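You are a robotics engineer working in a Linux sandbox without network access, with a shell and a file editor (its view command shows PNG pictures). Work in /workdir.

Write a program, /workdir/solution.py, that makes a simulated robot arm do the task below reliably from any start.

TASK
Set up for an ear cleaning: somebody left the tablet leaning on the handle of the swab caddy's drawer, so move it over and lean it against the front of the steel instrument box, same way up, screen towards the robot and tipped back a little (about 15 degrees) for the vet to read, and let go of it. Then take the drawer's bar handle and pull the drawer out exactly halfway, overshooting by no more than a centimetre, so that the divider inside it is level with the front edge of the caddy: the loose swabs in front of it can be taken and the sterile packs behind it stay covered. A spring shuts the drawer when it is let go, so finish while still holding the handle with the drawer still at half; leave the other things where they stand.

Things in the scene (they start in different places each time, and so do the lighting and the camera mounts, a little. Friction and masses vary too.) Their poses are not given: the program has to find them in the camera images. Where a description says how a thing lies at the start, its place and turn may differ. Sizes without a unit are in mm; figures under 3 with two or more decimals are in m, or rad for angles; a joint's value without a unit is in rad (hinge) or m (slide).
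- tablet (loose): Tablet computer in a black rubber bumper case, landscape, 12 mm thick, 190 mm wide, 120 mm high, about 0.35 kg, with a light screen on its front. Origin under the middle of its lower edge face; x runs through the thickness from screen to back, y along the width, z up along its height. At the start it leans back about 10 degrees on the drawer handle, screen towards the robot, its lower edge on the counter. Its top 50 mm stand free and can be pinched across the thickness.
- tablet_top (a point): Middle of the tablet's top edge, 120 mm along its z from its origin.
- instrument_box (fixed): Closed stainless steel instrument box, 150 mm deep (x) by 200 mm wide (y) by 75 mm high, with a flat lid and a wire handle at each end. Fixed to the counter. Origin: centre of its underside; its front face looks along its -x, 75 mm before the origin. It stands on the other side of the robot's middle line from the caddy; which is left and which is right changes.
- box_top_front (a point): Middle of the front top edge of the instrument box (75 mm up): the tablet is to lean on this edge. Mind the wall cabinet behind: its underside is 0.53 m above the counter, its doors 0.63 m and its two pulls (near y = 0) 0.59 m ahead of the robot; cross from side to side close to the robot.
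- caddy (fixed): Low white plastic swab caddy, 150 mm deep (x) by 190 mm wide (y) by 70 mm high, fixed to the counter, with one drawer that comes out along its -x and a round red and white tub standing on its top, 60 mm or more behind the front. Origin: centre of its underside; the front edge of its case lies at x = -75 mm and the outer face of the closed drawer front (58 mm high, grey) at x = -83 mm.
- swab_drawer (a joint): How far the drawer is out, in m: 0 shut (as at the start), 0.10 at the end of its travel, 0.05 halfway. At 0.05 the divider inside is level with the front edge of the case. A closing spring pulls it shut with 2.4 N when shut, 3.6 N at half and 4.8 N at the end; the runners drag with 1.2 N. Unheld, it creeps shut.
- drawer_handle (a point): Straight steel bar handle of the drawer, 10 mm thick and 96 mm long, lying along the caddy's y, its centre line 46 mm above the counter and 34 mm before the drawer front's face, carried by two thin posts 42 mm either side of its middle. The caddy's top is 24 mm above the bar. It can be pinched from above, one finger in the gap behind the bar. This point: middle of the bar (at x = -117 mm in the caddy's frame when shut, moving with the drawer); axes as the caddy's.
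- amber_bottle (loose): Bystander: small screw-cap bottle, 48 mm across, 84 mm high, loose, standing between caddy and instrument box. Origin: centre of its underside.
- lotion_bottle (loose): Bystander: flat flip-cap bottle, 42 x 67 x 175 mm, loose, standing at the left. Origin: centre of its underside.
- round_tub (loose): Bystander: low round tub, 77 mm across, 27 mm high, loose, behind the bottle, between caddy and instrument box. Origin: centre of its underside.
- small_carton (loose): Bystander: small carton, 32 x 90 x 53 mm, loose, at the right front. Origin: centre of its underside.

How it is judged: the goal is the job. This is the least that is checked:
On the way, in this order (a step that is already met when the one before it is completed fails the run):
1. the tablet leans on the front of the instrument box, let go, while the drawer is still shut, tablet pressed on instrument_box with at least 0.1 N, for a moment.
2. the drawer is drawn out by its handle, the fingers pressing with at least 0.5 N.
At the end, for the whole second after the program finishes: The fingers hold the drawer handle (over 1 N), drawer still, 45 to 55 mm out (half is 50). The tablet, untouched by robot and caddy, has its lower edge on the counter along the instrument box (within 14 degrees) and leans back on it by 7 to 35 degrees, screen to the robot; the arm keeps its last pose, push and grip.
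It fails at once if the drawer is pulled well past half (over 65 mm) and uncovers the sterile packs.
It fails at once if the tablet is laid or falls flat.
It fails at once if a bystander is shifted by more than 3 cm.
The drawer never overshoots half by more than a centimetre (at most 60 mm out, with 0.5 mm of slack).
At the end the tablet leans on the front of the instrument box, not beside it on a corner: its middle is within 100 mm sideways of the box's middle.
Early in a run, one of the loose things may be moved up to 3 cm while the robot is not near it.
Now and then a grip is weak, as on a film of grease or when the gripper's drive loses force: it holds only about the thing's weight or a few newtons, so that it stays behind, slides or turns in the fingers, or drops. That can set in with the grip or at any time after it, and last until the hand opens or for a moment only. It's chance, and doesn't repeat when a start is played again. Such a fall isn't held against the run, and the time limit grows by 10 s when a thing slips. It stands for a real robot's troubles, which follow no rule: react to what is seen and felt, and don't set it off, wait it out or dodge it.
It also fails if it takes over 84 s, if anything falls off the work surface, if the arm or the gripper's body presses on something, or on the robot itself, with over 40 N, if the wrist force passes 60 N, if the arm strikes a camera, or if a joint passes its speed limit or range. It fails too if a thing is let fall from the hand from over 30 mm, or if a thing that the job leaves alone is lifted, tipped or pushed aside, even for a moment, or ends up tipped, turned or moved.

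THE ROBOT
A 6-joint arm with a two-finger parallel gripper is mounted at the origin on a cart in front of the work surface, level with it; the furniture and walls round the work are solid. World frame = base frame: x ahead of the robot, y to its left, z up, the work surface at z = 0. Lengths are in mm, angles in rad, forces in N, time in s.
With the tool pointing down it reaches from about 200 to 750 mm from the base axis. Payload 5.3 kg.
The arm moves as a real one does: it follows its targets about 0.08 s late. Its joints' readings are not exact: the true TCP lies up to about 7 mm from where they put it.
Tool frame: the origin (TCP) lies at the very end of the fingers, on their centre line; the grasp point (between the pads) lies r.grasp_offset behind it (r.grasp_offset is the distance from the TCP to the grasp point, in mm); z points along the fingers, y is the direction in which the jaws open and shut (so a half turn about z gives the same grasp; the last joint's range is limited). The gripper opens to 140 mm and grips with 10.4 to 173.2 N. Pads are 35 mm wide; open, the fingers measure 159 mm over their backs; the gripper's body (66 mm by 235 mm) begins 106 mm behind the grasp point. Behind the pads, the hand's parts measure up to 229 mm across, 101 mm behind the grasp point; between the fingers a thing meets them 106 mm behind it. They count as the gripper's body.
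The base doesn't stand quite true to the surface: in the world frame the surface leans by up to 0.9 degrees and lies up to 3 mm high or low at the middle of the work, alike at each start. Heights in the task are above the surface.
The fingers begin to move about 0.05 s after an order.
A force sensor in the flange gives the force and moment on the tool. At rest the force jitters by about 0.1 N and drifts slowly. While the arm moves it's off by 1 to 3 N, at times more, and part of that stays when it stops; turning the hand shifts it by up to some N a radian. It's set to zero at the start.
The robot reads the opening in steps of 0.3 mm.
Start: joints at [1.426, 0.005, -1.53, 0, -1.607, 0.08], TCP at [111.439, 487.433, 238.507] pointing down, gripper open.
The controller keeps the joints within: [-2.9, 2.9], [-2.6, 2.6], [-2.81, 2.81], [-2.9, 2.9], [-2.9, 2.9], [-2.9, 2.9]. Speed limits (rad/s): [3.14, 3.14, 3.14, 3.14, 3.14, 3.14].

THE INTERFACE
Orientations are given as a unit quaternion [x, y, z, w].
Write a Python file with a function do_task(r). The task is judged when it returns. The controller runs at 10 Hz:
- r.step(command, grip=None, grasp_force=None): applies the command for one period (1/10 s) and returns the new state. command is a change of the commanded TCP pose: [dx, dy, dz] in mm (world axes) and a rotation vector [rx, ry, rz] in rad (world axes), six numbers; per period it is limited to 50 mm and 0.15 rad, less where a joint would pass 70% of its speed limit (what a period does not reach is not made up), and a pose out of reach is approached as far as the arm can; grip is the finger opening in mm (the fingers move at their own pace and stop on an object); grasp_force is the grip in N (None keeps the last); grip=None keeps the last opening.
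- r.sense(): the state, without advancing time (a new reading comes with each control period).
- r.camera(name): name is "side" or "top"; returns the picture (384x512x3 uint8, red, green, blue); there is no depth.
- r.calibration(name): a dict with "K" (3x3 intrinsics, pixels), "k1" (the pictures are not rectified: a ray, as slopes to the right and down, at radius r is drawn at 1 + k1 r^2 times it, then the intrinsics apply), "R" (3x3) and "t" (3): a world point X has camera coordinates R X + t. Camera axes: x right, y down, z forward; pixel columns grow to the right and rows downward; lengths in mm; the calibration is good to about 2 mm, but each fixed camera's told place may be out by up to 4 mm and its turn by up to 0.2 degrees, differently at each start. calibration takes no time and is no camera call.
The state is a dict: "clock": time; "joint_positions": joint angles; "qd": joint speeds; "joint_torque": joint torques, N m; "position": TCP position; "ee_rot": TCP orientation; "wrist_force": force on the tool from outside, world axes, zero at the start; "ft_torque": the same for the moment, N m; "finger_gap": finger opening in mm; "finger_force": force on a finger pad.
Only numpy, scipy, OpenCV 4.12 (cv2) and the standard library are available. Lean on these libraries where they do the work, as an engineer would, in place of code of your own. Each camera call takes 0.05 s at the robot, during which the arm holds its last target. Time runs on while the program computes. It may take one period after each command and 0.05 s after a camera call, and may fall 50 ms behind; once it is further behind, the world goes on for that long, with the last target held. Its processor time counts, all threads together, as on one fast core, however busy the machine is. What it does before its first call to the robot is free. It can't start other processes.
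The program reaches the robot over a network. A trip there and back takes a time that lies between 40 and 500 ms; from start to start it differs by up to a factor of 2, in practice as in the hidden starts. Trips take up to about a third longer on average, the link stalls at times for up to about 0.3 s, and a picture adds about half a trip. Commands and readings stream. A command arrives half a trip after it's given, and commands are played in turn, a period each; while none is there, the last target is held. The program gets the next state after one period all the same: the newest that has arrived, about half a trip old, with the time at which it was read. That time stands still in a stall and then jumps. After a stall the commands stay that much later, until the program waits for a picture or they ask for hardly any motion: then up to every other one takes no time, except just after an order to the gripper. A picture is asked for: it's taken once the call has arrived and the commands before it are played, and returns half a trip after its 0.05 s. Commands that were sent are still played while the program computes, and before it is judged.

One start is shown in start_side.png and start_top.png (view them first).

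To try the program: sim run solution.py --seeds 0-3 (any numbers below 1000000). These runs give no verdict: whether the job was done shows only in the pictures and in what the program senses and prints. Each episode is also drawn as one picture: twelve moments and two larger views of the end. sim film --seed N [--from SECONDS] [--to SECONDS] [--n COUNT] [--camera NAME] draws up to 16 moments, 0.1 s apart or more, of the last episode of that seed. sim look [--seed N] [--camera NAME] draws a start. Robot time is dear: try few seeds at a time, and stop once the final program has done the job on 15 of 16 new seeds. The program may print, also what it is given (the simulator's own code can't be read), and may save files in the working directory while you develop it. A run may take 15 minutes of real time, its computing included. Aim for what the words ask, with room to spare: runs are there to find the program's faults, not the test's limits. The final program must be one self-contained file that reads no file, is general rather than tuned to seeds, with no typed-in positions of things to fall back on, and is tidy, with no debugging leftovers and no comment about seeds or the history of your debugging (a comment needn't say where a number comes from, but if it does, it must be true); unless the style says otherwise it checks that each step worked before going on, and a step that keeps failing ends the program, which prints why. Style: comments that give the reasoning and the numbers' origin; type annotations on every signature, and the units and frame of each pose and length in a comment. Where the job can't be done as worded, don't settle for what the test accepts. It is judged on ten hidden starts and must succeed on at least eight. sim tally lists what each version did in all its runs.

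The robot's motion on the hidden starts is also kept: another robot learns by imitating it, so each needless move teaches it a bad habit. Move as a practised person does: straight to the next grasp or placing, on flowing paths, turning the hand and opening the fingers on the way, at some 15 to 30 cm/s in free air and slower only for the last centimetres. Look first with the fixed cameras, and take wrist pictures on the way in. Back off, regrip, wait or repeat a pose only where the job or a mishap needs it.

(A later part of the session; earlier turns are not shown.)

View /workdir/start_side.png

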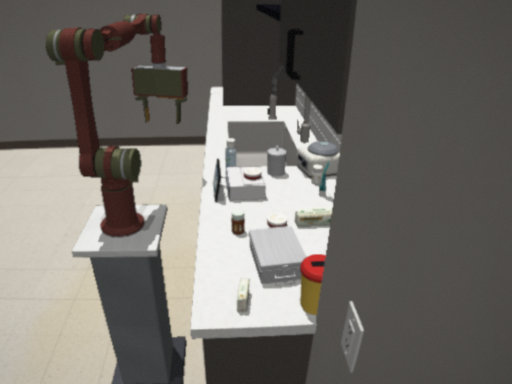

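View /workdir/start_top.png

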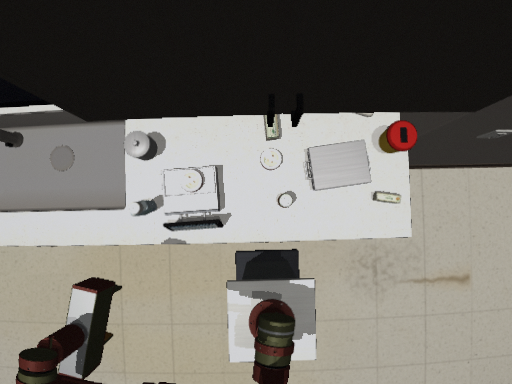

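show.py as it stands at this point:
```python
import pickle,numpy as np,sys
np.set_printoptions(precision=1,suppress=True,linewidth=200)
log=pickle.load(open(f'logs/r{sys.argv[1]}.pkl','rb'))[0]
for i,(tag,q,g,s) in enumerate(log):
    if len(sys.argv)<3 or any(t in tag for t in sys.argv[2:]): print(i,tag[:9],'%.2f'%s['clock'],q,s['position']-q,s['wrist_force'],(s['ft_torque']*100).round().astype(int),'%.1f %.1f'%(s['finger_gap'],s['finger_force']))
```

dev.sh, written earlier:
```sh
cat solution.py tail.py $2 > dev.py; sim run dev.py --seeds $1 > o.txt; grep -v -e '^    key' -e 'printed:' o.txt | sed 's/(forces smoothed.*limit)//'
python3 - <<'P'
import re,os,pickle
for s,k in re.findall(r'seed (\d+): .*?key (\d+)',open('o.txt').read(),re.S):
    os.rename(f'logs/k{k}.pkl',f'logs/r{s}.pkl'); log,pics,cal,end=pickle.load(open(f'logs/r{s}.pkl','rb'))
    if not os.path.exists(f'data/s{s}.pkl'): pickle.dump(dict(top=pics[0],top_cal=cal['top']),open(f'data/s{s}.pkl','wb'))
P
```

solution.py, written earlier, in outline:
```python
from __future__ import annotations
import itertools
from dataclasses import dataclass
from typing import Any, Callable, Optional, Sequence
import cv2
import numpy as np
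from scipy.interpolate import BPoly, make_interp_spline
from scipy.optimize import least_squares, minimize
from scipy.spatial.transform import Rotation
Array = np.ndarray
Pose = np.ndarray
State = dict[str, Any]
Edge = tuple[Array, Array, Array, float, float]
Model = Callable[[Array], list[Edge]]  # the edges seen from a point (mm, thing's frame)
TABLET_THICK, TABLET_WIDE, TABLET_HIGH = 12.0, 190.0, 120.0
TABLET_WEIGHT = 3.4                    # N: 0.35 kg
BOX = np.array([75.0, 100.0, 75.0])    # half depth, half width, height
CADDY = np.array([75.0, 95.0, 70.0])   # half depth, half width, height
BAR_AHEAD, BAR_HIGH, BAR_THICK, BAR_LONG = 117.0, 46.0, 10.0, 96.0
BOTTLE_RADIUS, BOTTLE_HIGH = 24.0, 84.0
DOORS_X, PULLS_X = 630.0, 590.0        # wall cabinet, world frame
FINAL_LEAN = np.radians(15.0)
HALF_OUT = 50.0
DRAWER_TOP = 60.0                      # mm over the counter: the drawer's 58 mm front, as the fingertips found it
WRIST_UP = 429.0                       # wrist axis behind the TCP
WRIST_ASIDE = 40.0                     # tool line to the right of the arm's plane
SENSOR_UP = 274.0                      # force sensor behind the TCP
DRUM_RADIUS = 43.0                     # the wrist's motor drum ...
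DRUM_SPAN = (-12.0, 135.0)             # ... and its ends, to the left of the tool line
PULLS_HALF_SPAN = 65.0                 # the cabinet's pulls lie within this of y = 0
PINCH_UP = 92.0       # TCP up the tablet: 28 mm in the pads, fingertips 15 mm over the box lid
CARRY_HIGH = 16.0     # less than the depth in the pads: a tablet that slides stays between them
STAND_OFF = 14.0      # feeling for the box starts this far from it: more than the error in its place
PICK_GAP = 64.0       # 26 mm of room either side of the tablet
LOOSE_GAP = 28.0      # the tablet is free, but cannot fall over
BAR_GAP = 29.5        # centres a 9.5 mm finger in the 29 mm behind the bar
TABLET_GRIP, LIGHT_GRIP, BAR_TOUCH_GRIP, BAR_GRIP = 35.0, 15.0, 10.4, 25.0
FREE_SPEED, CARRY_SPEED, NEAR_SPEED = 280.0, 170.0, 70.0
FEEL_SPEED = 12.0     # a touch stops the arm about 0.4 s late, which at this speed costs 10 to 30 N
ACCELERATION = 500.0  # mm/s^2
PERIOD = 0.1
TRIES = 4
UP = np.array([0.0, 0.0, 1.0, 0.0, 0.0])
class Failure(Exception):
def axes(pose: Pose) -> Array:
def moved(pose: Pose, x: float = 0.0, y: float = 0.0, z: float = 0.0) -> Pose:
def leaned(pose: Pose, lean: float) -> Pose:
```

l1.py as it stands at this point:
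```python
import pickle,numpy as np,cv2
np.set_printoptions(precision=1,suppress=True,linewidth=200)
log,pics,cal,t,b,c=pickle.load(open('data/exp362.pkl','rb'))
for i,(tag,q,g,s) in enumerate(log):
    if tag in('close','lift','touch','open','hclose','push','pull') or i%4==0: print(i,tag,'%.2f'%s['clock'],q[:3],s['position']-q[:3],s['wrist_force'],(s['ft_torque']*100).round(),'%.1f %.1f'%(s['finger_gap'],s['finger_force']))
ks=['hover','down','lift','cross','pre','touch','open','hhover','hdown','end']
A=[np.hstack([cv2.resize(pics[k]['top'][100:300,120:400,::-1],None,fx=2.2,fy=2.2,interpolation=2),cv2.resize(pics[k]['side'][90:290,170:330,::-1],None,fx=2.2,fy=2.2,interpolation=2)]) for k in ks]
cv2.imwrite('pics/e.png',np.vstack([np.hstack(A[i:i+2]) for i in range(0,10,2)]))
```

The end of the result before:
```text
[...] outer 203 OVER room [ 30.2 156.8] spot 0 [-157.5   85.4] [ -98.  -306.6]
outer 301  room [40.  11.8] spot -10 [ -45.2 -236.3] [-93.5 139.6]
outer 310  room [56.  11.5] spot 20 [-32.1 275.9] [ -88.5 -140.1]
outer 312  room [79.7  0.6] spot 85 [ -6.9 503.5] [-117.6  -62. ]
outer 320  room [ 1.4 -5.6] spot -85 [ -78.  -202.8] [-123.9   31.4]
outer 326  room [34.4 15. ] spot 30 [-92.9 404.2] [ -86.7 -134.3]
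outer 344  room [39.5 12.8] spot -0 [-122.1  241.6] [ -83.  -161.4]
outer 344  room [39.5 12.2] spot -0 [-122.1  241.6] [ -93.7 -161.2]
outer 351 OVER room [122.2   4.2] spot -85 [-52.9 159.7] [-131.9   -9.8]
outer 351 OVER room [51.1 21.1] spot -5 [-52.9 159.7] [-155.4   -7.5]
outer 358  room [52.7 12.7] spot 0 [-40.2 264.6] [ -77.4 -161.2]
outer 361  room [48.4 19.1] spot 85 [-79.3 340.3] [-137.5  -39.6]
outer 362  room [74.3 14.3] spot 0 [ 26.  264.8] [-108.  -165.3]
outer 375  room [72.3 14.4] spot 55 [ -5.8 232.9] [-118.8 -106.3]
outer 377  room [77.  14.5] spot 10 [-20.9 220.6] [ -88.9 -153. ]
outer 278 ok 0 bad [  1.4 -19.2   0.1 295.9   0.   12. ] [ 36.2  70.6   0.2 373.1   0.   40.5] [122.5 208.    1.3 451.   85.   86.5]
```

```bash
cd /workdir && bash dev.sh 203,351; sim tally | tail -2
```

```text
seed 203: ran (26.16 s, 0.31 s of it while the program computed)
  peaks : {'wrist_N': 24.65, 'joint_speed': 0.3}
    tablet: leans 14.5 deg, turned 0.5 deg, -1.0 mm off the box's edge, -1 mm off its spot
    drawer: held 48.8 mm out against 4.6 N
seed 351: ran (28.44 s, 0.2 s of it while the program computed)
  peaks : {'wrist_N': 23.33, 'joint_speed': 0.33}
    tablet: leans 14.5 deg, turned 0.1 deg, -3.4 mm off the box's edge, -4 mm off its spot
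    drawer: held 48.6 mm out against 4.5 N
seed 203 drawn, picture: /workdir/pics/film_38_203.png
seed 351 drawn, picture: /workdir/pics/film_38_351.png
2 run
version 16, dev.py: 2 runs, on seeds 203,351; peak wrist force 25 N, highest fall 0 mm, largest shift of a thing to be left alone 0 mm
The program as it stands hasn't run.
```

View /workdir/pics/film_38_351.png

```bash
cd /workdir && python3 show.py 351 carry_to_box | head -120
```

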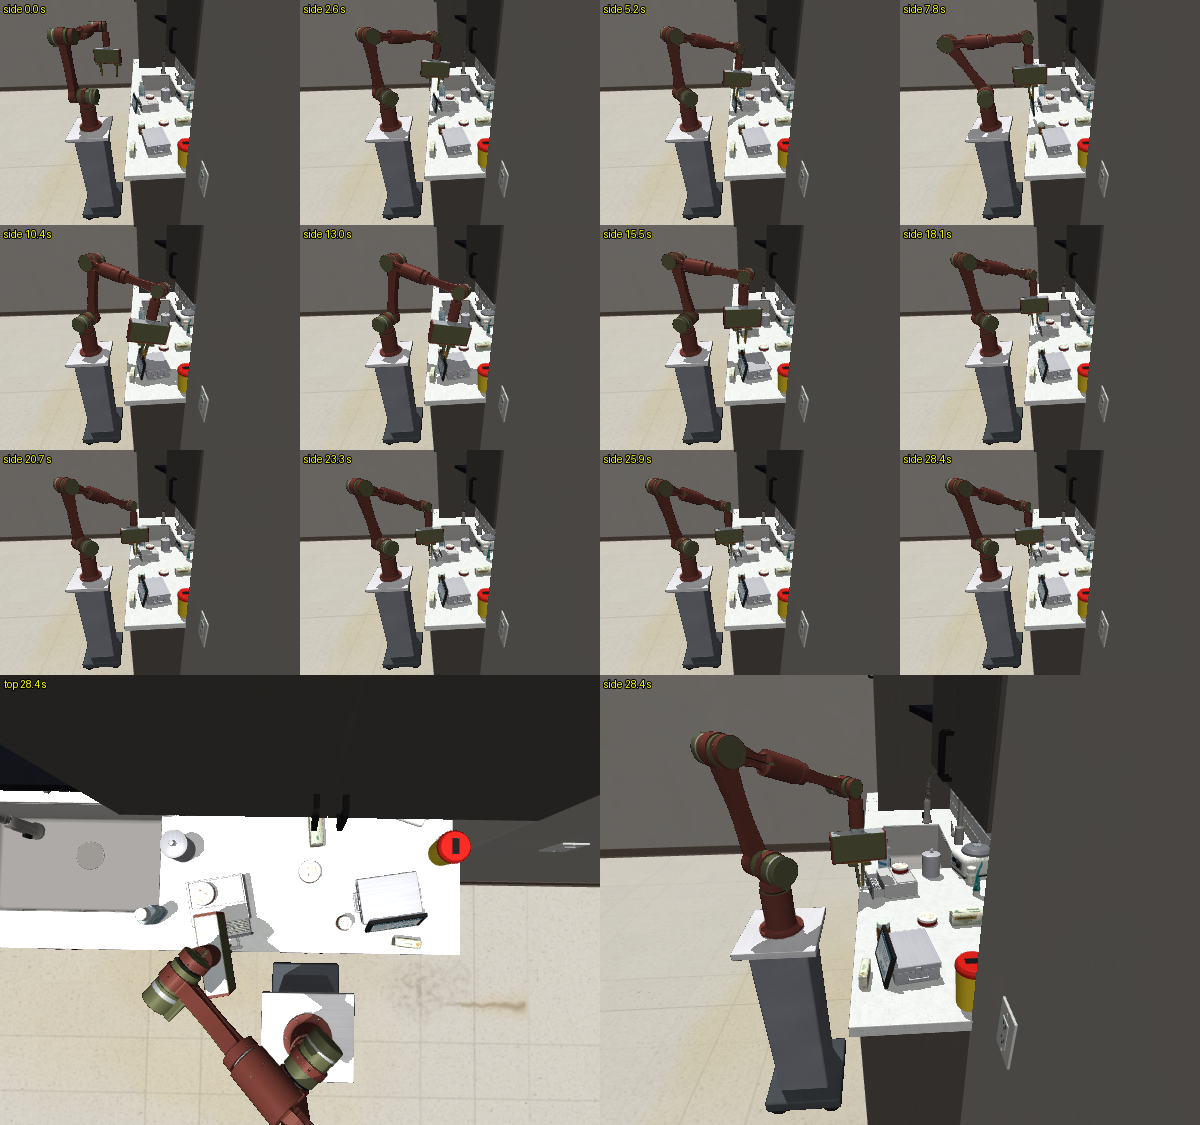

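```text
26 carry_to_ 4.43 [340.6 273.7  91. ] [ 0.8 -0.5  2.9] [-0.1  1.2 -1.4] [  5 -34  -1] 64.0 0.0
27 carry_to_ 4.54 [340.6 273.7  91. ] [ 0.3 -0.2  0.6] [ 0.3  0.9 -1. ] [  5 -32  -3] 64.0 0.0
28 carry_to_ 4.63 [340.6 273.7  91. ] [0.2 0.1 0.4] [ 0.4  0.8 -0.1] [  6 -33  -3] 64.0 0.0
29 carry_to_ 4.74 [340.6 273.7  91. ] [0.1 0.3 0.4] [ 0.4  0.7 -0.4] [  4 -33  -4] 45.5 0.0
30 carry_to_ 4.83 [340.6 273.7  91. ] [0.1 0.3 0.4] [ 3.4  1.3 -1.3] [ 13 -79  -3] 19.2 0.1
31 carry_to_ 4.94 [340.6 273.7  91. ] [0.  0.3 0.4] [ 0.1  0.9 -2.1] [  9 -35  -2] 11.7 35.0
32 carry_to_ 5.04 [340.1 273.6  94.4] [ 0.6  0.4 -3. ] [ 0.1  0.6 -2.2] [  7 -35  -3] 11.7 35.0
33 carry_to_ 5.14 [339.5 273.5  97.8] [ 1.2  0.5 -6.4] [ 0.3  0.5 -1.9] [  8 -34  -1] 11.7 35.0
34 carry_to_ 5.24 [339.  273.4 101.2] [ 1.7  0.6 -9.8] [-0.   0.8 -2.3] [  8 -34  -3] 11.7 35.0
35 carry_to_ 5.33 [338.5 273.3 104.8] [  2.2   0.8 -13.4] [ 0.   0.1 -1.6] [ -7 -39  -1] 11.7 35.0
36 carry_to_ 5.44 [338.1 273.2 109.6] [  0.6  -0.3 -17.8] [ 0.3  0.9 -3.4] [  7 -44  -2] 11.7 35.0
37 carry_to_ 5.53 [338.  273.2 117.7] [ -0.9  -1.2 -22.8] [-0.3  0.2 -3.5] [  6 -44  -2] 11.7 35.0
38 carry_to_ 5.63 [338.  273.2 130.4] [ -0.7  -0.6 -30. ] [-0.3  1.  -3. ] [ 10 -47  -4] 11.7 35.0
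39 carry_to_ 5.74 [338.  273.2 146.2] [ -0.5  -0.2 -39.1] [-0.5  1.2 -4.8] [  9 -52  -4] 11.7 35.0
40 carry_to_ 5.83 [337.7 272.5 163. ] [  0.    0.8 -48.3] [-0.5  1.1 -3.6] [  6 -49  -3] 11.7 35.0
41 carry_to_ 5.94 [335.8 268.3 178.6] [  2.    5.1 -51.7] [-0.7  1.4 -4.9] [  7 -49  -5] 11.7 35.0
42 carry_to_ 6.04 [331.7 258.5 189.8] [  6.2  15.2 -47.5] [ 0.8  0.8 -3.1] [  9 -49  -3] 11.7 35.0
43 carry_to_ 6.13 [327.  244.  194.9] [ 10.7  29.6 -37.3] [ 0.3  2.3 -2.2] [ 14 -54  -4] 11.7 35.0
44 carry_to_ 6.23 [323.7 227.6 196. ] [ 11.2  45.  -22.6] [ 1.2  2.5 -3.9] [ 26 -48  -7] 11.7 35.0
45 carry_to_ 6.34 [322.1 210.7 196. ] [10.9 55.2 -5.3] [ 2.2  3.7 -2.2] [ 46 -64  -6] 11.7 35.0
46 carry_to_ 6.43 [321.2 193.7 196. ] [ 5.5 58.2  2.4] [-0.7  0.9 -2.6] [ 1  1 -4] 11.7 35.0
47 carry_to_ 6.54 [320.5 176.8 196. ] [ 1.2 59.   5.5] [-2.9  1.7 -1.2] [ 9 15 -4] 11.7 35.0
48 carry_to_ 6.64 [319.9 159.8 196. ] [-0.9 59.9  5.9] [-0.5  1.2 -2.8] [-1  8 -2] 11.7 35.0
49 carry_to_ 6.74 [319.4 142.8 196. ] [-0.3 61.1  5.7] [-0.8  0.7 -3.4] [-6  6 -2] 11.7 35.0
50 carry_to_ 6.84 [319.  125.8 196. ] [ 1.5 62.7  5.6] [ 0.5  2.  -3.1] [-1 -2 -5] 11.7 35.0
51 carry_to_ 6.94 [318.7 108.8 196. ] [ 1.8 62.9  5.6] [ 0.1  1.8 -2.5] [-5  4 -5] 11.7 35.0
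52 carry_to_ 7.03 [318.5  91.8 196. ] [ 1.7 65.6  5.5] [-0.8  2.2 -3.3] [-5  1 -4] 11.7 35.0
53 carry_to_ 7.14 [318.5  74.8 196. ] [ 1.5 62.7  5.5] [-0.8  1.3 -3.7] [-3  2 -5] 11.7 35.0
54 carry_to_ 7.23 [318.7  57.8 196. ] [ 1.3 64.1  5.5] [-1.   0.5 -2.9] [-4  3 -3] 11.7 35.0
55 carry_to_ 7.34 [319.   40.8 196. ] [ 1.1 62.5  5.5] [-0.3  0.2 -2.7] [-3  5 -2] 11.7 35.0
56 carry_to_ 7.44 [319.5  23.8 196. ] [ 0.9 62.4  5.5] [-0.4  0.4 -3.9] [-3  5 -2] 11.7 35.0
57 carry_to_ 7.53 [320.2   6.8 196. ] [ 0.6 63.7  5.5] [-1.1  1.4 -3.3] [-5  1 -1] 11.7 35.0
58 carry_to_ 7.64 [321.1 -10.2 196. ] [ 0.4 62.1  5.6] [-1.6  2.1 -3.7] [-4  5 -5] 11.7 35.0
59 carry_to_ 7.74 [322.1 -27.1 196. ] [ 0.1 62.   5.6] [ 0.1  1.5 -2.5] [-4  6 -4] 11.7 35.0
60 carry_to_ 7.83 [323.4 -44.1 196. ] [-0.3 63.2  5.6] [ 0.5  1.2 -3. ] [-4  4 -2] 11.7 35.0
61 carry_to_ 7.94 [324.8 -61.  196. ] [-1.1 61.5  5.6] [-0.6  0.9 -2.9] [-3  1 -4] 11.7 35.0
62 carry_to_ 8.04 [326.5 -77.9 196. ] [-3.3 61.2  5.4] [-1.   2.1 -1.2] [-3  1 -5] 11.7 35.0
63 carry_to_ 8.14 [328.3 -94.8 196. ] [-6.4 61.1  4. ] [-1.3  0.9 -2.6] [-5 11 -3] 11.7 35.0
64 carry_to_ 8.24 [ 330.4 -111.7  196. ] [-8.7 61.2  3.8] [-1.   1.4 -2.7] [-5  3 -4] 11.7 35.0
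65 carry_to_ 8.33 [ 332.7 -128.5  196. ] [-10.   62.8   3.8] [-1.8  1.6 -3.7] [-4  0 -5] 11.7 35.0
66 carry_to_ 8.43 [ 335.3 -145.3  196. ] [-10.4  62.9   3.9] [-0.6  1.6 -3.6] [-3  2 -6] 11.7 35.0
67 carry_to_ 8.53 [ 338.  -162.1  196. ] [-10.9  63.    4. ] [-1.1  1.3 -2.4] [-2  2 -2] 11.7 35.0
68 carry_to_ 8.64 [ 341.  -178.9  196. ] [-11.1  61.6   4.1] [ 1.2  2.3 -3.4] [-5  4 -4] 11.7 35.0
69 carry_to_ 8.74 [ 344.4 -195.5  196. ] [-11.7  61.6   4.2] [-0.4 -0.7 -4.2] [-5  1 -2] 11.7 35.0
70 carry_to_ 8.84 [ 348.5 -212.   196. ] [-12.9  61.5   4.3] [-0.6  0.4 -4.1] [-5  2 -3] 11.7 35.0
71 carry_to_ 8.93 [ 353.9 -228.1  195.9] [-15.3  62.3   4.5] [-1.   0.3 -2.1] [-4  5 -1] 11.7 35.0
72 carry_to_ 9.03 [ 360.7 -243.6  195.8] [-18.6  61.5   4.8] [-1.1  0.2 -2.6] [-7  8 -2] 11.7 35.0
73 carry_to_ 9.14 [ 368.8 -258.3  194.6] [-22.3  58.3   6.2] [-0.9  0.7 -3.6] [-11  11  -3] 11.7 35.0
74 carry_to_ 9.24 [ 377.3 -271.3  189.8] [-24.1  54.4  11.3] [-3.5  0.8 -3.8] [ 1 29 -4] 11.7 35.0
75 carry_to_ 9.34 [ 383.9 -280.3  179.1] [-21.6  46.6  22.2] [-1.6  1.1 -2.3] [-11  -5  -4] 11.7 35.0
76 carry_to_ 9.43 [ 387.  -284.4  163.8] [-17.9  36.6  36.9] [-0.9  1.2 -2.4] [ 11 -24  -3] 11.7 35.0
77 carry_to_ 9.53 [ 387.7 -285.3  147.1] [-10.9  22.2  50.4] [ 0.3 -0.4 -0.9] [ -7 -40  -2] 11.7 35.0
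78 carry_to_ 9.62 [ 387.7 -285.3  131.1] [-4.2 11.6 58.6] [ 1.2  0.1 -1.4] [  2 -50  -1] 11.7 35.0
79 carry_to_ 9.73 [ 387.7 -285.3  118.2] [-1.7  5.9 57. ] [ 1.7  0.2 -2.1] [ -5 -84  -1] 11.7 35.0
80 carry_to_ 9.83 [ 387.7 -285.2  110. ] [ 1.8  2.5 51. ] [ 1.5  1.  -1.3] [ -1 -84  -1] 11.7 35.0
81 carry_to_ 9.93 [ 388.1 -285.2  106.4] [ 2.1  1.1 37.2] [ 0.1  0.7 -3.3] [  6 -70  -2] 11.7 35.0
82 carry_to_ 10.03 [ 389.  -285.   105.6] [ 0.9  1.  22.6] [ 0.6  2.6 -3.8] [ 18 -79  -4] 11.7 35.0
83 carry_to_ 10.14 [ 390.2 -284.9  105.6] [-1.2  0.3 10. ] [-0.2  0.9 -3.9] [ 12 -72  -2] 11.7 35.0
84 carry_to_ 10.24 [ 391.4 -284.7  105.6] [-2.8 -0.1  3.8] [ 0.3  1.4 -3.5] [ 12 -70  -3] 11.7 35.0
85 carry_to_ 10.34 [ 392.6 -284.5  105.6] [-3.5 -0.2  1.5] [-0.   1.  -3.1] [  7 -74  -3] 11.7 35.0
86 carry_to_ 10.43 [ 393.8 -284.3  105.6] [-4.5  0.1  0.3] [-0.7  1.2 -3.3] [ 10 -73  -3] 11.7 35.0
87 carry_to_ 10.54 [ 395.  -284.1  105.6] [-5.7  0.6 -1.1] [-0.5  1.2 -3.2] [ 10 -72  -5] 11.7 35.0
88 carry_to_ 10.64 [ 396.1 -283.9  105.6] [-6.4  0.8 -1.8] [-0.6  1.3 -4.1] [ 12 -71  -6] 11.7 35.0
89 carry_to_ 10.74 [ 397.3 -283.7  105.6] [-5.4  0.3 -1.2] [-0.2  0.8 -3.3] [ 10 -72  -3] 11.7 35.0
90 carry_to_ 10.84 [ 398.5 -283.5  105.6] [-4.4 -0.3 -0.6] [ 0.2  0.9 -3.2] [ 11 -73  -4] 11.7 35.0
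91 carry_to_ 10.94 [ 399.7 -283.3  105.6] [-3.7 -0.7 -0.1] [ 0.4  0.8 -3. ] [ 12 -73  -3] 11.7 35.0
92 carry_to_ 11.04 [ 400.9 -283.1  105.6] [-3.2 -1.1  0.1] [ 0.2  0.9 -3.5] [ 12 -72  -2] 11.7 35.0
93 carry_to_ 11.12 [ 402.1 -283.   105.6] [-3.1 -1.3  0.2] [-0.1  0.9 -3.2] [ 12 -69  -2] 11.7 35.0
94 carry_to_ 11.23 [ 403.3 -282.8  105.6] [-2.7 -1.6  0.2] [ 0.   1.2 -2.6] [ 12 -69  -4] 11.7 35.0
95 carry_to_ 11.34 [ 404.4 -282.6  105.6] [-2.4 -1.7  0.3] [ 1.4  0.3 -3.5] [  3 -89  -1] 11.7 35.0
96 carry_to_ 11.44 [ 405.6 -282.4  105.6] [-3.3 -1.5  0.5] [-0.3  1.1 -3.3] [ 13 -70  -4] 11.7 35.0
97 carry_to_ 11.53 [ 406.8 -282.2  105.6] [-3.7 -1.5  0.6] [ 0.1  1.  -3.1] [ 12 -71  -4] 11.7 35.0
98 carry_to_ 11.64 [ 408.  -282.   105.6] [-4.  -1.4  0.6] [-2.  -0.7 -3.2] [-33 -15   4] 11.7 35.0
```

```bash
cd /workdir && sim run solution.py --seeds 1000-1007 | grep -v -e 'printed:' | sed 's/(forces smoothed.*limit)//'; sim tally | tail -1
```

```text
seed 1000: ran (27.71 s, 0.17 s of it while the program computed)
  peaks : {'wrist_N': 26.92, 'joint_speed': 0.31}
    tablet: leans 13.6 deg, turned -0.1 deg, 4.1 mm off the box's edge, -1 mm off its spot
    drawer: held 49.2 mm out against 4.3 N
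seed 1001: ran (26.74 s, 0.14 s of it while the program computed)
  peaks : {'wrist_N': 20.03, 'joint_speed': 0.31}
    tablet: leans 14.1 deg, turned 0.1 deg, 3.7 mm off the box's edge, -1 mm off its spot
    drawer: held 49.8 mm out against 4.8 N
seed 1002: ran (23.39 s, 0.19 s of it while the program computed)
  peaks : {'wrist_N': 28.77, 'joint_speed': 0.32}
    tablet: leans 14.3 deg, turned -0.2 deg, 5.0 mm off the box's edge, 3 mm off its spot
    drawer: held 48.9 mm out against 4.5 N
seed 1003: ran (22.62 s, 0.17 s of it while the program computed)
  peaks : {'wrist_N': 22.63, 'joint_speed': 0.24}
    tablet: leans 13.3 deg, turned 0.6 deg, 2.7 mm off the box's edge, -2 mm off its spot
    drawer: held 48.8 mm out against 4.6 N
seed 1004: ran (25.49 s, 0.13 s of it while the program computed)
  peaks : {'wrist_N': 18.81, 'joint_speed': 0.25}
    tablet: leans 12.9 deg, turned -0.1 deg, 2.7 mm off the box's edge, -1 mm off its spot
    drawer: held 50.0 mm out against 4.6 N
seed 1005: ran (31.8 s, 0.42 s of it while the program computed)
  peaks : {'wrist_N': 23.62, 'joint_speed': 0.26}
    the tablet slipped or caught on something: taking it again
    tablet: leans 13.4 deg, turned 0.2 deg, 4.3 mm off the box's edge, -6 mm off its spot
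    drawer: held 49.8 mm out against 4.3 N
seed 1006: ran (26.57 s, 0.17 s of it while the program computed)
  peaks : {'wrist_N': 28.18, 'joint_speed': 0.34}
    tablet: leans 14.2 deg, turned 0.0 deg, -3.3 mm off the box's edge, 5 mm off its spot
    drawer: held 48.6 mm out against 4.5 N
seed 1007: ran (24.76 s, 0.17 s of it while the program computed)
  peaks : {'wrist_N': 31.72, 'joint_speed': 0.32}
    tablet: leans 13.4 deg, turned -0.2 deg, -0.1 mm off the box's edge, 4 mm off its spot
    drawer: held 50.0 mm out against 4.7 N
seed 1000 drawn, picture: /workdir/pics/film_46_1000.png
seed 1001 drawn, picture: /workdir/pics/film_46_1001.png
seed 1002 drawn, picture: /workdir/pics/film_46_1002.png
seed 1003 drawn, picture: /workdir/pics/film_46_1003.png
seed 1004 drawn, picture: /workdir/pics/film_46_1004.png
seed 1005 drawn, picture: /workdir/pics/film_46_1005.png
seed 1006 drawn, picture: /workdir/pics/film_46_1006.png
seed 1007 drawn, picture: /workdir/pics/film_46_1007.png
8 run
version 17, solution.py as it stands: 8 runs, on seeds 1000-1007; peak wrist force 32 N, highest fall 0 mm, largest shift of a thing to be left alone 0 mm
```

View /workdir/pics/film_46_1005.png

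```bash
cd /workdir && sim run solution.py --seeds 1008-1015 | grep -v -e 'printed:' | sed 's/(forces smoothed.*limit)//'; sim tally | tail -1
```

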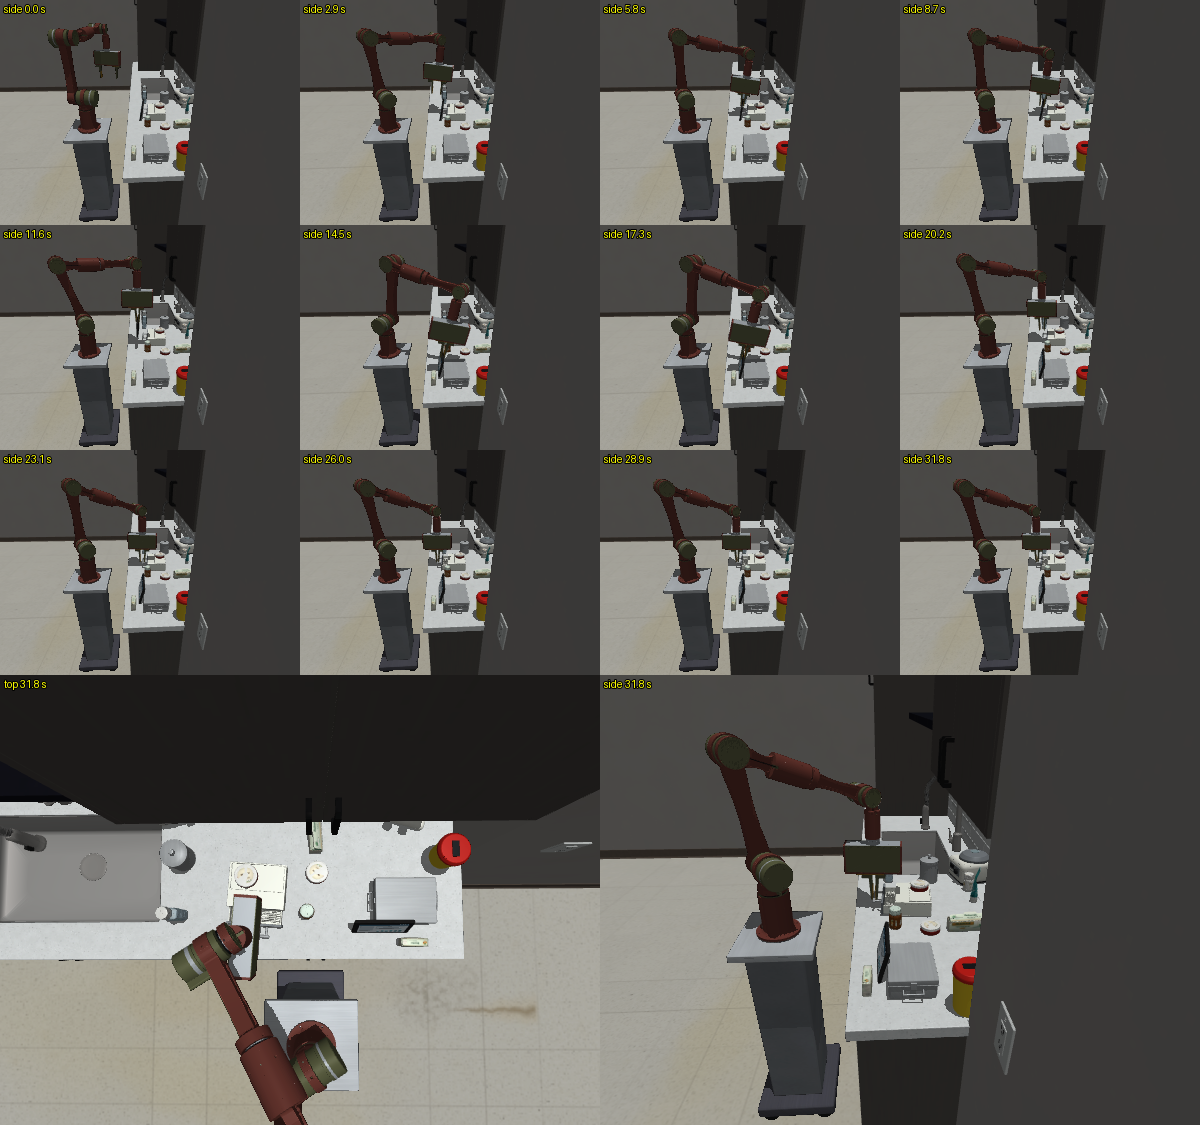

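```text
seed 1008: ran (25.33 s, 0.16 s of it while the program computed)
  peaks : {'wrist_N': 28.64, 'joint_speed': 0.32}
    tablet: leans 15.1 deg, turned -1.0 deg, 4.0 mm off the box's edge, 1 mm off its spot
    drawer: held 49.8 mm out against 4.7 N
seed 1009: ran (24.4 s, 0.17 s of it while the program computed)
  peaks : {'wrist_N': 21.8, 'joint_speed': 0.29}
    tablet: leans 14.8 deg, turned -0.0 deg, 4.0 mm off the box's edge, -1 mm off its spot
    drawer: held 49.8 mm out against 4.4 N
seed 1010: ran (23.01 s, 0.16 s of it while the program computed)
  peaks : {'wrist_N': 21.8, 'joint_speed': 0.36}
    tablet: leans 14.9 deg, turned 0.0 deg, 4.1 mm off the box's edge, 2 mm off its spot
    drawer: held 48.7 mm out against 4.8 N
seed 1011: ran (24.28 s, 0.15 s of it while the program computed)
  peaks : {'wrist_N': 28.1, 'joint_speed': 0.32}
    tablet: leans 13.0 deg, turned -0.1 deg, 3.4 mm off the box's edge, -2 mm off its spot
    drawer: held 49.9 mm out against 4.6 N
seed 1012: ran (22.96 s, 0.15 s of it while the program computed)
  peaks : {'wrist_N': 43.56, 'joint_speed': 0.37}
    tablet: leans 14.8 deg, turned 0.6 deg, -3.4 mm off the box's edge, 5 mm off its spot
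    drawer: held 50.9 mm out against 4.8 N
seed 1013: ran (23.33 s, 0.17 s of it while the program computed)
  peaks : {'wrist_N': 20.41, 'joint_speed': 0.31}
    tablet: leans 15.0 deg, turned 0.3 deg, -2.0 mm off the box's edge, -1 mm off its spot
    drawer: held 49.9 mm out against 4.6 N
seed 1014: ran (24.79 s, 0.11 s of it while the program computed)
  peaks : {'wrist_N': 23.03, 'joint_speed': 0.34}
    tablet: leans 13.6 deg, turned 0.0 deg, 4.5 mm off the box's edge, 2 mm off its spot
    drawer: held 49.9 mm out against 4.6 N
seed 1015: ran (26.69 s, 0.19 s of it while the program computed)
  peaks : {'wrist_N': 18.98, 'joint_speed': 0.32}
    tablet: leans 12.6 deg, turned 0.0 deg, 3.7 mm off the box's edge, 10 mm off its spot
    drawer: held 48.5 mm out against 4.5 N
seed 1008 drawn, picture: /workdir/pics/film_54_1008.png
seed 1009 drawn, picture: /workdir/pics/film_54_1009.png
seed 1010 drawn, picture: /workdir/pics/film_54_1010.png
seed 1011 drawn, picture: /workdir/pics/film_54_1011.png
seed 1012 drawn, picture: /workdir/pics/film_54_1012.png
seed 1013 drawn, picture: /workdir/pics/film_54_1013.png
seed 1014 drawn, picture: /workdir/pics/film_54_1014.png
seed 1015 drawn, picture: /workdir/pics/film_54_1015.png
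8 run
version 17, solution.py as it stands: 16 runs, on seeds 1000-1015; peak wrist force 44 N, highest fall 5 mm, largest shift of a thing to be left alone 0 mm
```

```bash
cd /workdir && python3 - <<'E'
import cv2,glob,numpy as np
T=[]
for s in range(1000,1016):
    im=cv2.imread(glob.glob(f'pics/film_*_{s}.png')[0])
    a=cv2.resize(im[830:990,140:470],None,fx=1.2,fy=1.2,interpolation=2); b=cv2.resize(im[860:1020,830:980],None,fx=1.2,fy=1.2,interpolation=2)
    t=np.hstack([a,b]); cv2.putText(t,str(s),(3,185),0,.6,(0,0,255),2); T.append(t)
T+=[T[0]*0]*2
cv2.imwrite('pics/e.png',np.vstack([np.hstack(T[i:i+3]) for i in range(0,18,3)]))
E
sim film --seed 1012 --from 8 --to 23 --n 16
```

View /workdir/pics/e.png

View /workdir/pics/film_54_1012.png

```text
picture: /workdir/pics/part_2_1012.png
```

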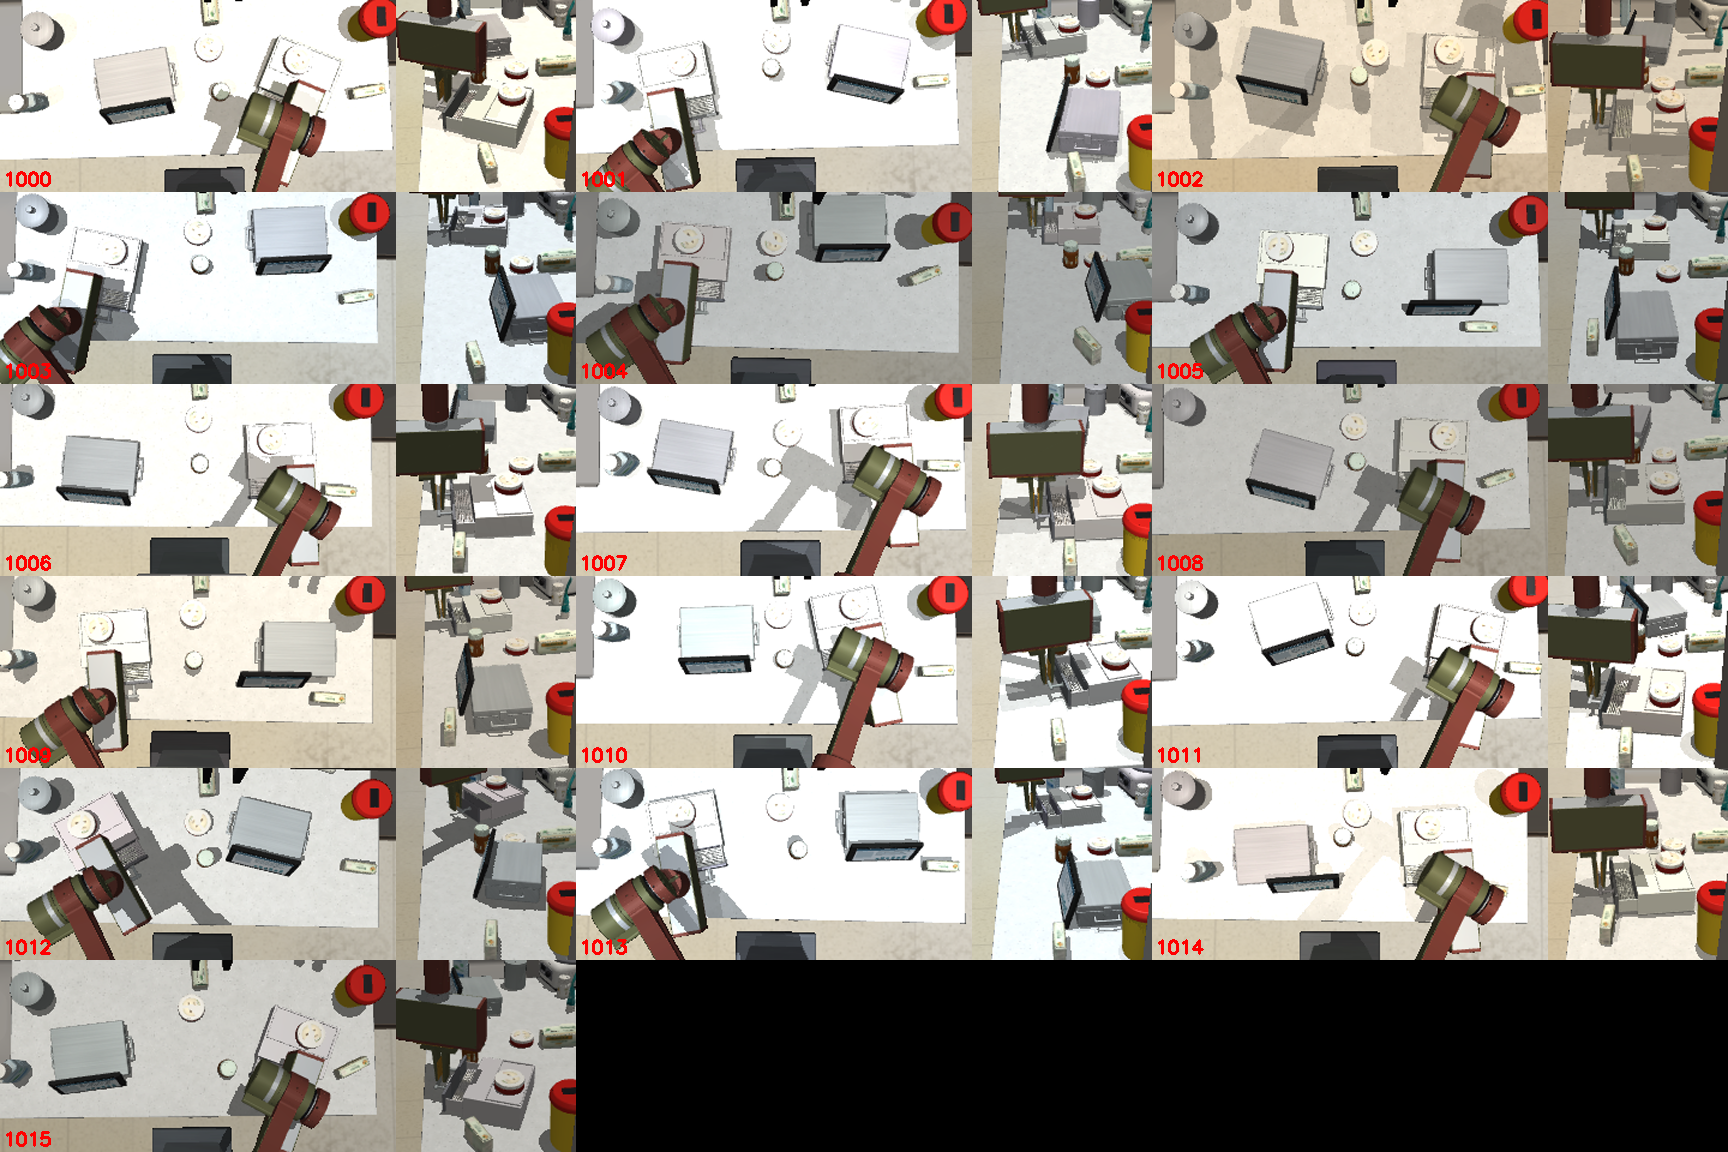

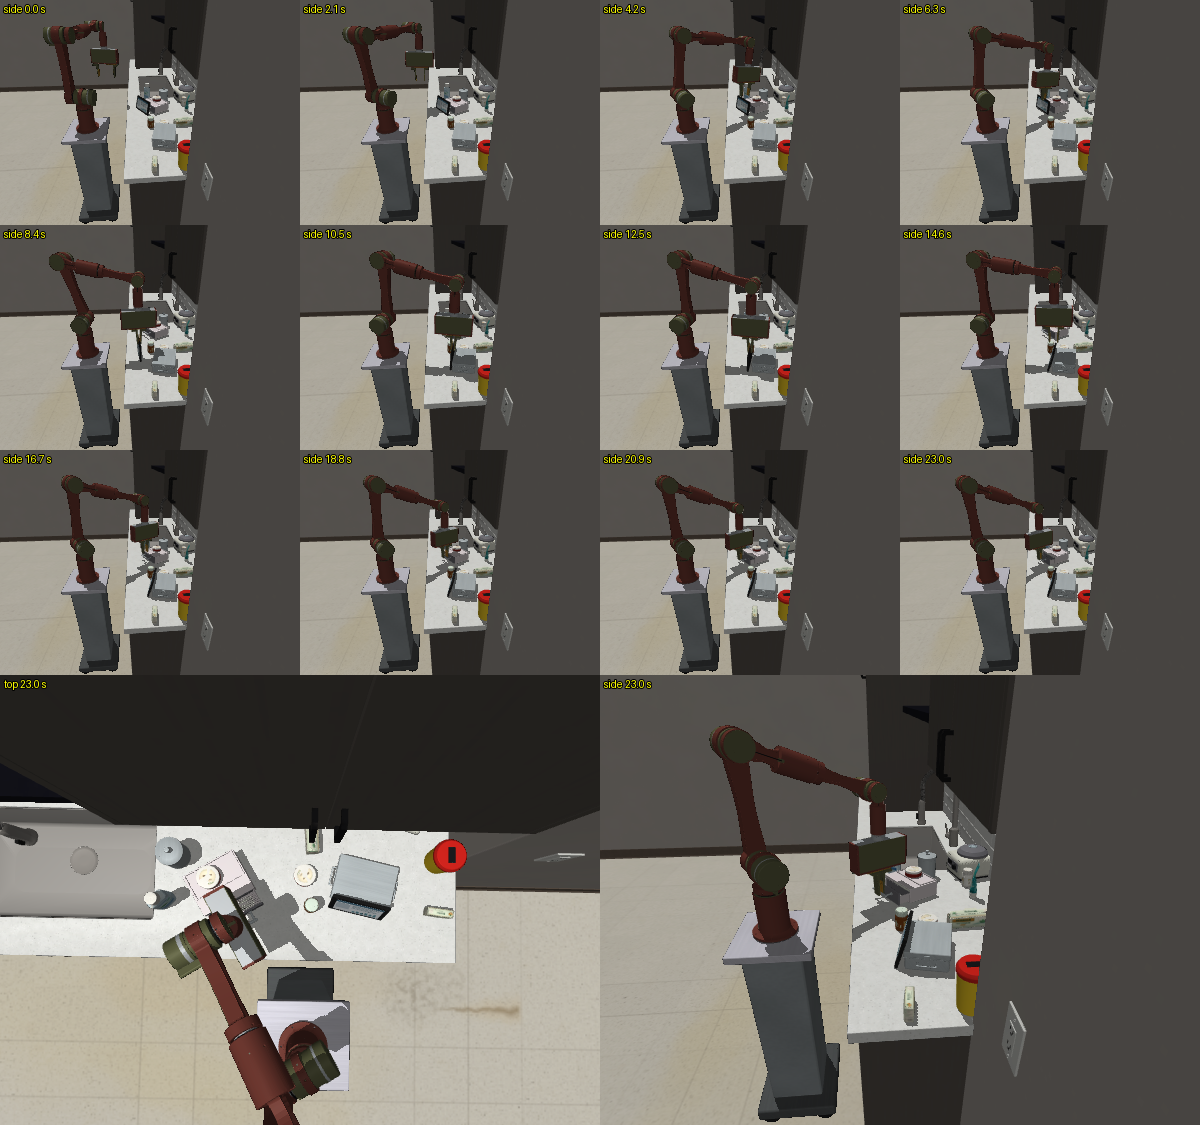

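```bash
cd /workdir && bash dev.sh 1012,1014; python3 - <<'E'
import pickle,numpy as np,cv2
import solution as S
from solution import *
np.set_printoptions(precision=1,suppress=True,linewidth=200)
log,pics,cal,end=pickle.load(open('logs/r1012.pkl','rb'))
for i,(tag,p,g,st) in enumerate(log):
    if np.linalg.norm(st['wrist_force'])>14: print(i,tag,st['clock'],st['wrist_force'],p-st['position'],st['finger_gap'])
log,pics,cal,end=pickle.load(open('logs/r1014.pkl','rb'))
_s=View.search
def ss(self,*a): r=_s(self,*a); print('  search',r); return r
View.search=ss
v=View(pics[0],cal['top']); sc=survey(v,v); print(sc.box,sc.outer,sc.bottle,sc.spot)
v=View(pics[2],cal['top']); print(find_outer(v,sc.box))
cv2.imwrite('pics/e.png',np.vstack([cv2.resize(pics[k][100:260,90:420,::-1],None,fx=3,fy=3,interpolation=2) for k in(0,2)]))
E
```

View /workdir/pics/e.png

```text
seed 1012: ran (23.97 s, 0.13 s of it while the program computed)
  peaks : {'wrist_N': 31.53, 'joint_speed': 0.37}
    tablet: leans 14.1 deg, turned 0.7 deg, -3.6 mm off the box's edge, 4 mm off its spot
    drawer: held 50.6 mm out against 4.7 N
seed 1014: ran (26.06 s, 0.13 s of it while the program computed)
  peaks : {'wrist_N': 23.1, 'joint_speed': 0.34}
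    tablet: leans 13.9 deg, turned 0.2 deg, 4.4 mm off the box's edge, 2 mm off its spot
    drawer: held 49.9 mm out against 4.6 N
seed 1012 drawn, picture: /workdir/pics/film_56_1012.png
seed 1014 drawn, picture: /workdir/pics/film_56_1014.png
2 run
104 set_down 12.4 [-3.2 -7.  16.1] [-1.1  2.3  1.9] 12.024999999999999
105 lean_on_box 12.4917 [-3.5 -6.1 17.5] [3.2 1.4 2.2] 12.024999999999999
163 pinch_bar 18.8583 [-18.3  -9.3  23.9] [ 0.6  0.2 -0.1] 15.924999999999999
164 pull_to_half 18.9417 [-18.4  -9.   24. ] [-4.1 -2.6 -0.1] 15.924999999999999
165 pull_to_half 19.05 [-18.4  -8.8  23.8] [-7.6 -4.7 -0.1] 15.924999999999999
166 pull_to_half 19.1583 [-18.4  -9.   23.8] [-12.3  -7.5  -0.1] 15.924999999999999
167 pull_to_half 19.25 [-17.1  -9.5  20.9] [-15.6  -9.4   1.6] 10.725
180 pull_to_half 20.5583 [  4.    5.4 -14.3] [0.6 0.1 2.2] 9.75
181 pull_to_half 20.65 [  3.9   5.4 -14.5] [0.7 0.1 2.2] 9.75
182 pull_to_half 20.75 [  3.7   5.3 -14.5] [0.7 0.1 2.2] 9.75
183 end 20.8333 [  3.9   5.4 -14.6] [0.7 0.1 2.2] 9.75
184 end 20.9417 [  3.7   5.2 -14.8] [0.7 0.1 2.2] 9.75
185 end 21.0417 [  3.7   5.2 -14.6] [0.7 0.1 2.1] 9.75
186 end 21.15 [  3.6   5.4 -14.6] [0.7 0.1 2.2] 9.75
187 end 21.2417 [  4.    5.4 -14.6] [0.7 0.1 2.2] 9.75
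188 end 21.3583 [  3.6   5.2 -14.6] [0.7 0.1 2.2] 9.75
189 end 21.45 [  3.8   5.3 -14.5] [0.7 0.1 2.2] 9.75
190 end 21.5583 [  3.7   5.3 -14.6] [0.7 0.1 2.2] 9.75
  search (array([ 406.5, -242.7,    0. ,    0.1,    0. ]), 175.53732299804688)
  search (array([472. , 203.2,   0. ,   0.1,   0. ]), 1.302952766418457)
  search (array([520. ,  10.5,   0. ,   0. ,   0. ]), 6.119212627410889)
  search (array([382. , 520.5,   0. ,   0. ,   0. ]), 6.6946001052856445)
[472.4 203.6   0.    0.1   0. ] Obstacle(pose=array([382. , 520.5,   0. ,   0. ,   0. ]), half_size=(0, 10), radius=28.0, wanted=20.0, tall=True) Obstacle(pose=array([520. ,  10.5,   0. ,   0. ,   0. ]), half_size=(0, 0), radius=24.0, wanted=35.0, tall=False) [397.7 197.    0.    0.1   0. ]
  search (array([361. , 232.5,   0. ,   0. ,   0. ]), 6.075248718261719)
Obstacle(pose=array([361. , 232.5,   0. ,   0. ,   0. ]), half_size=(0, 10), radius=28.0, wanted=20.0, tall=True)
```

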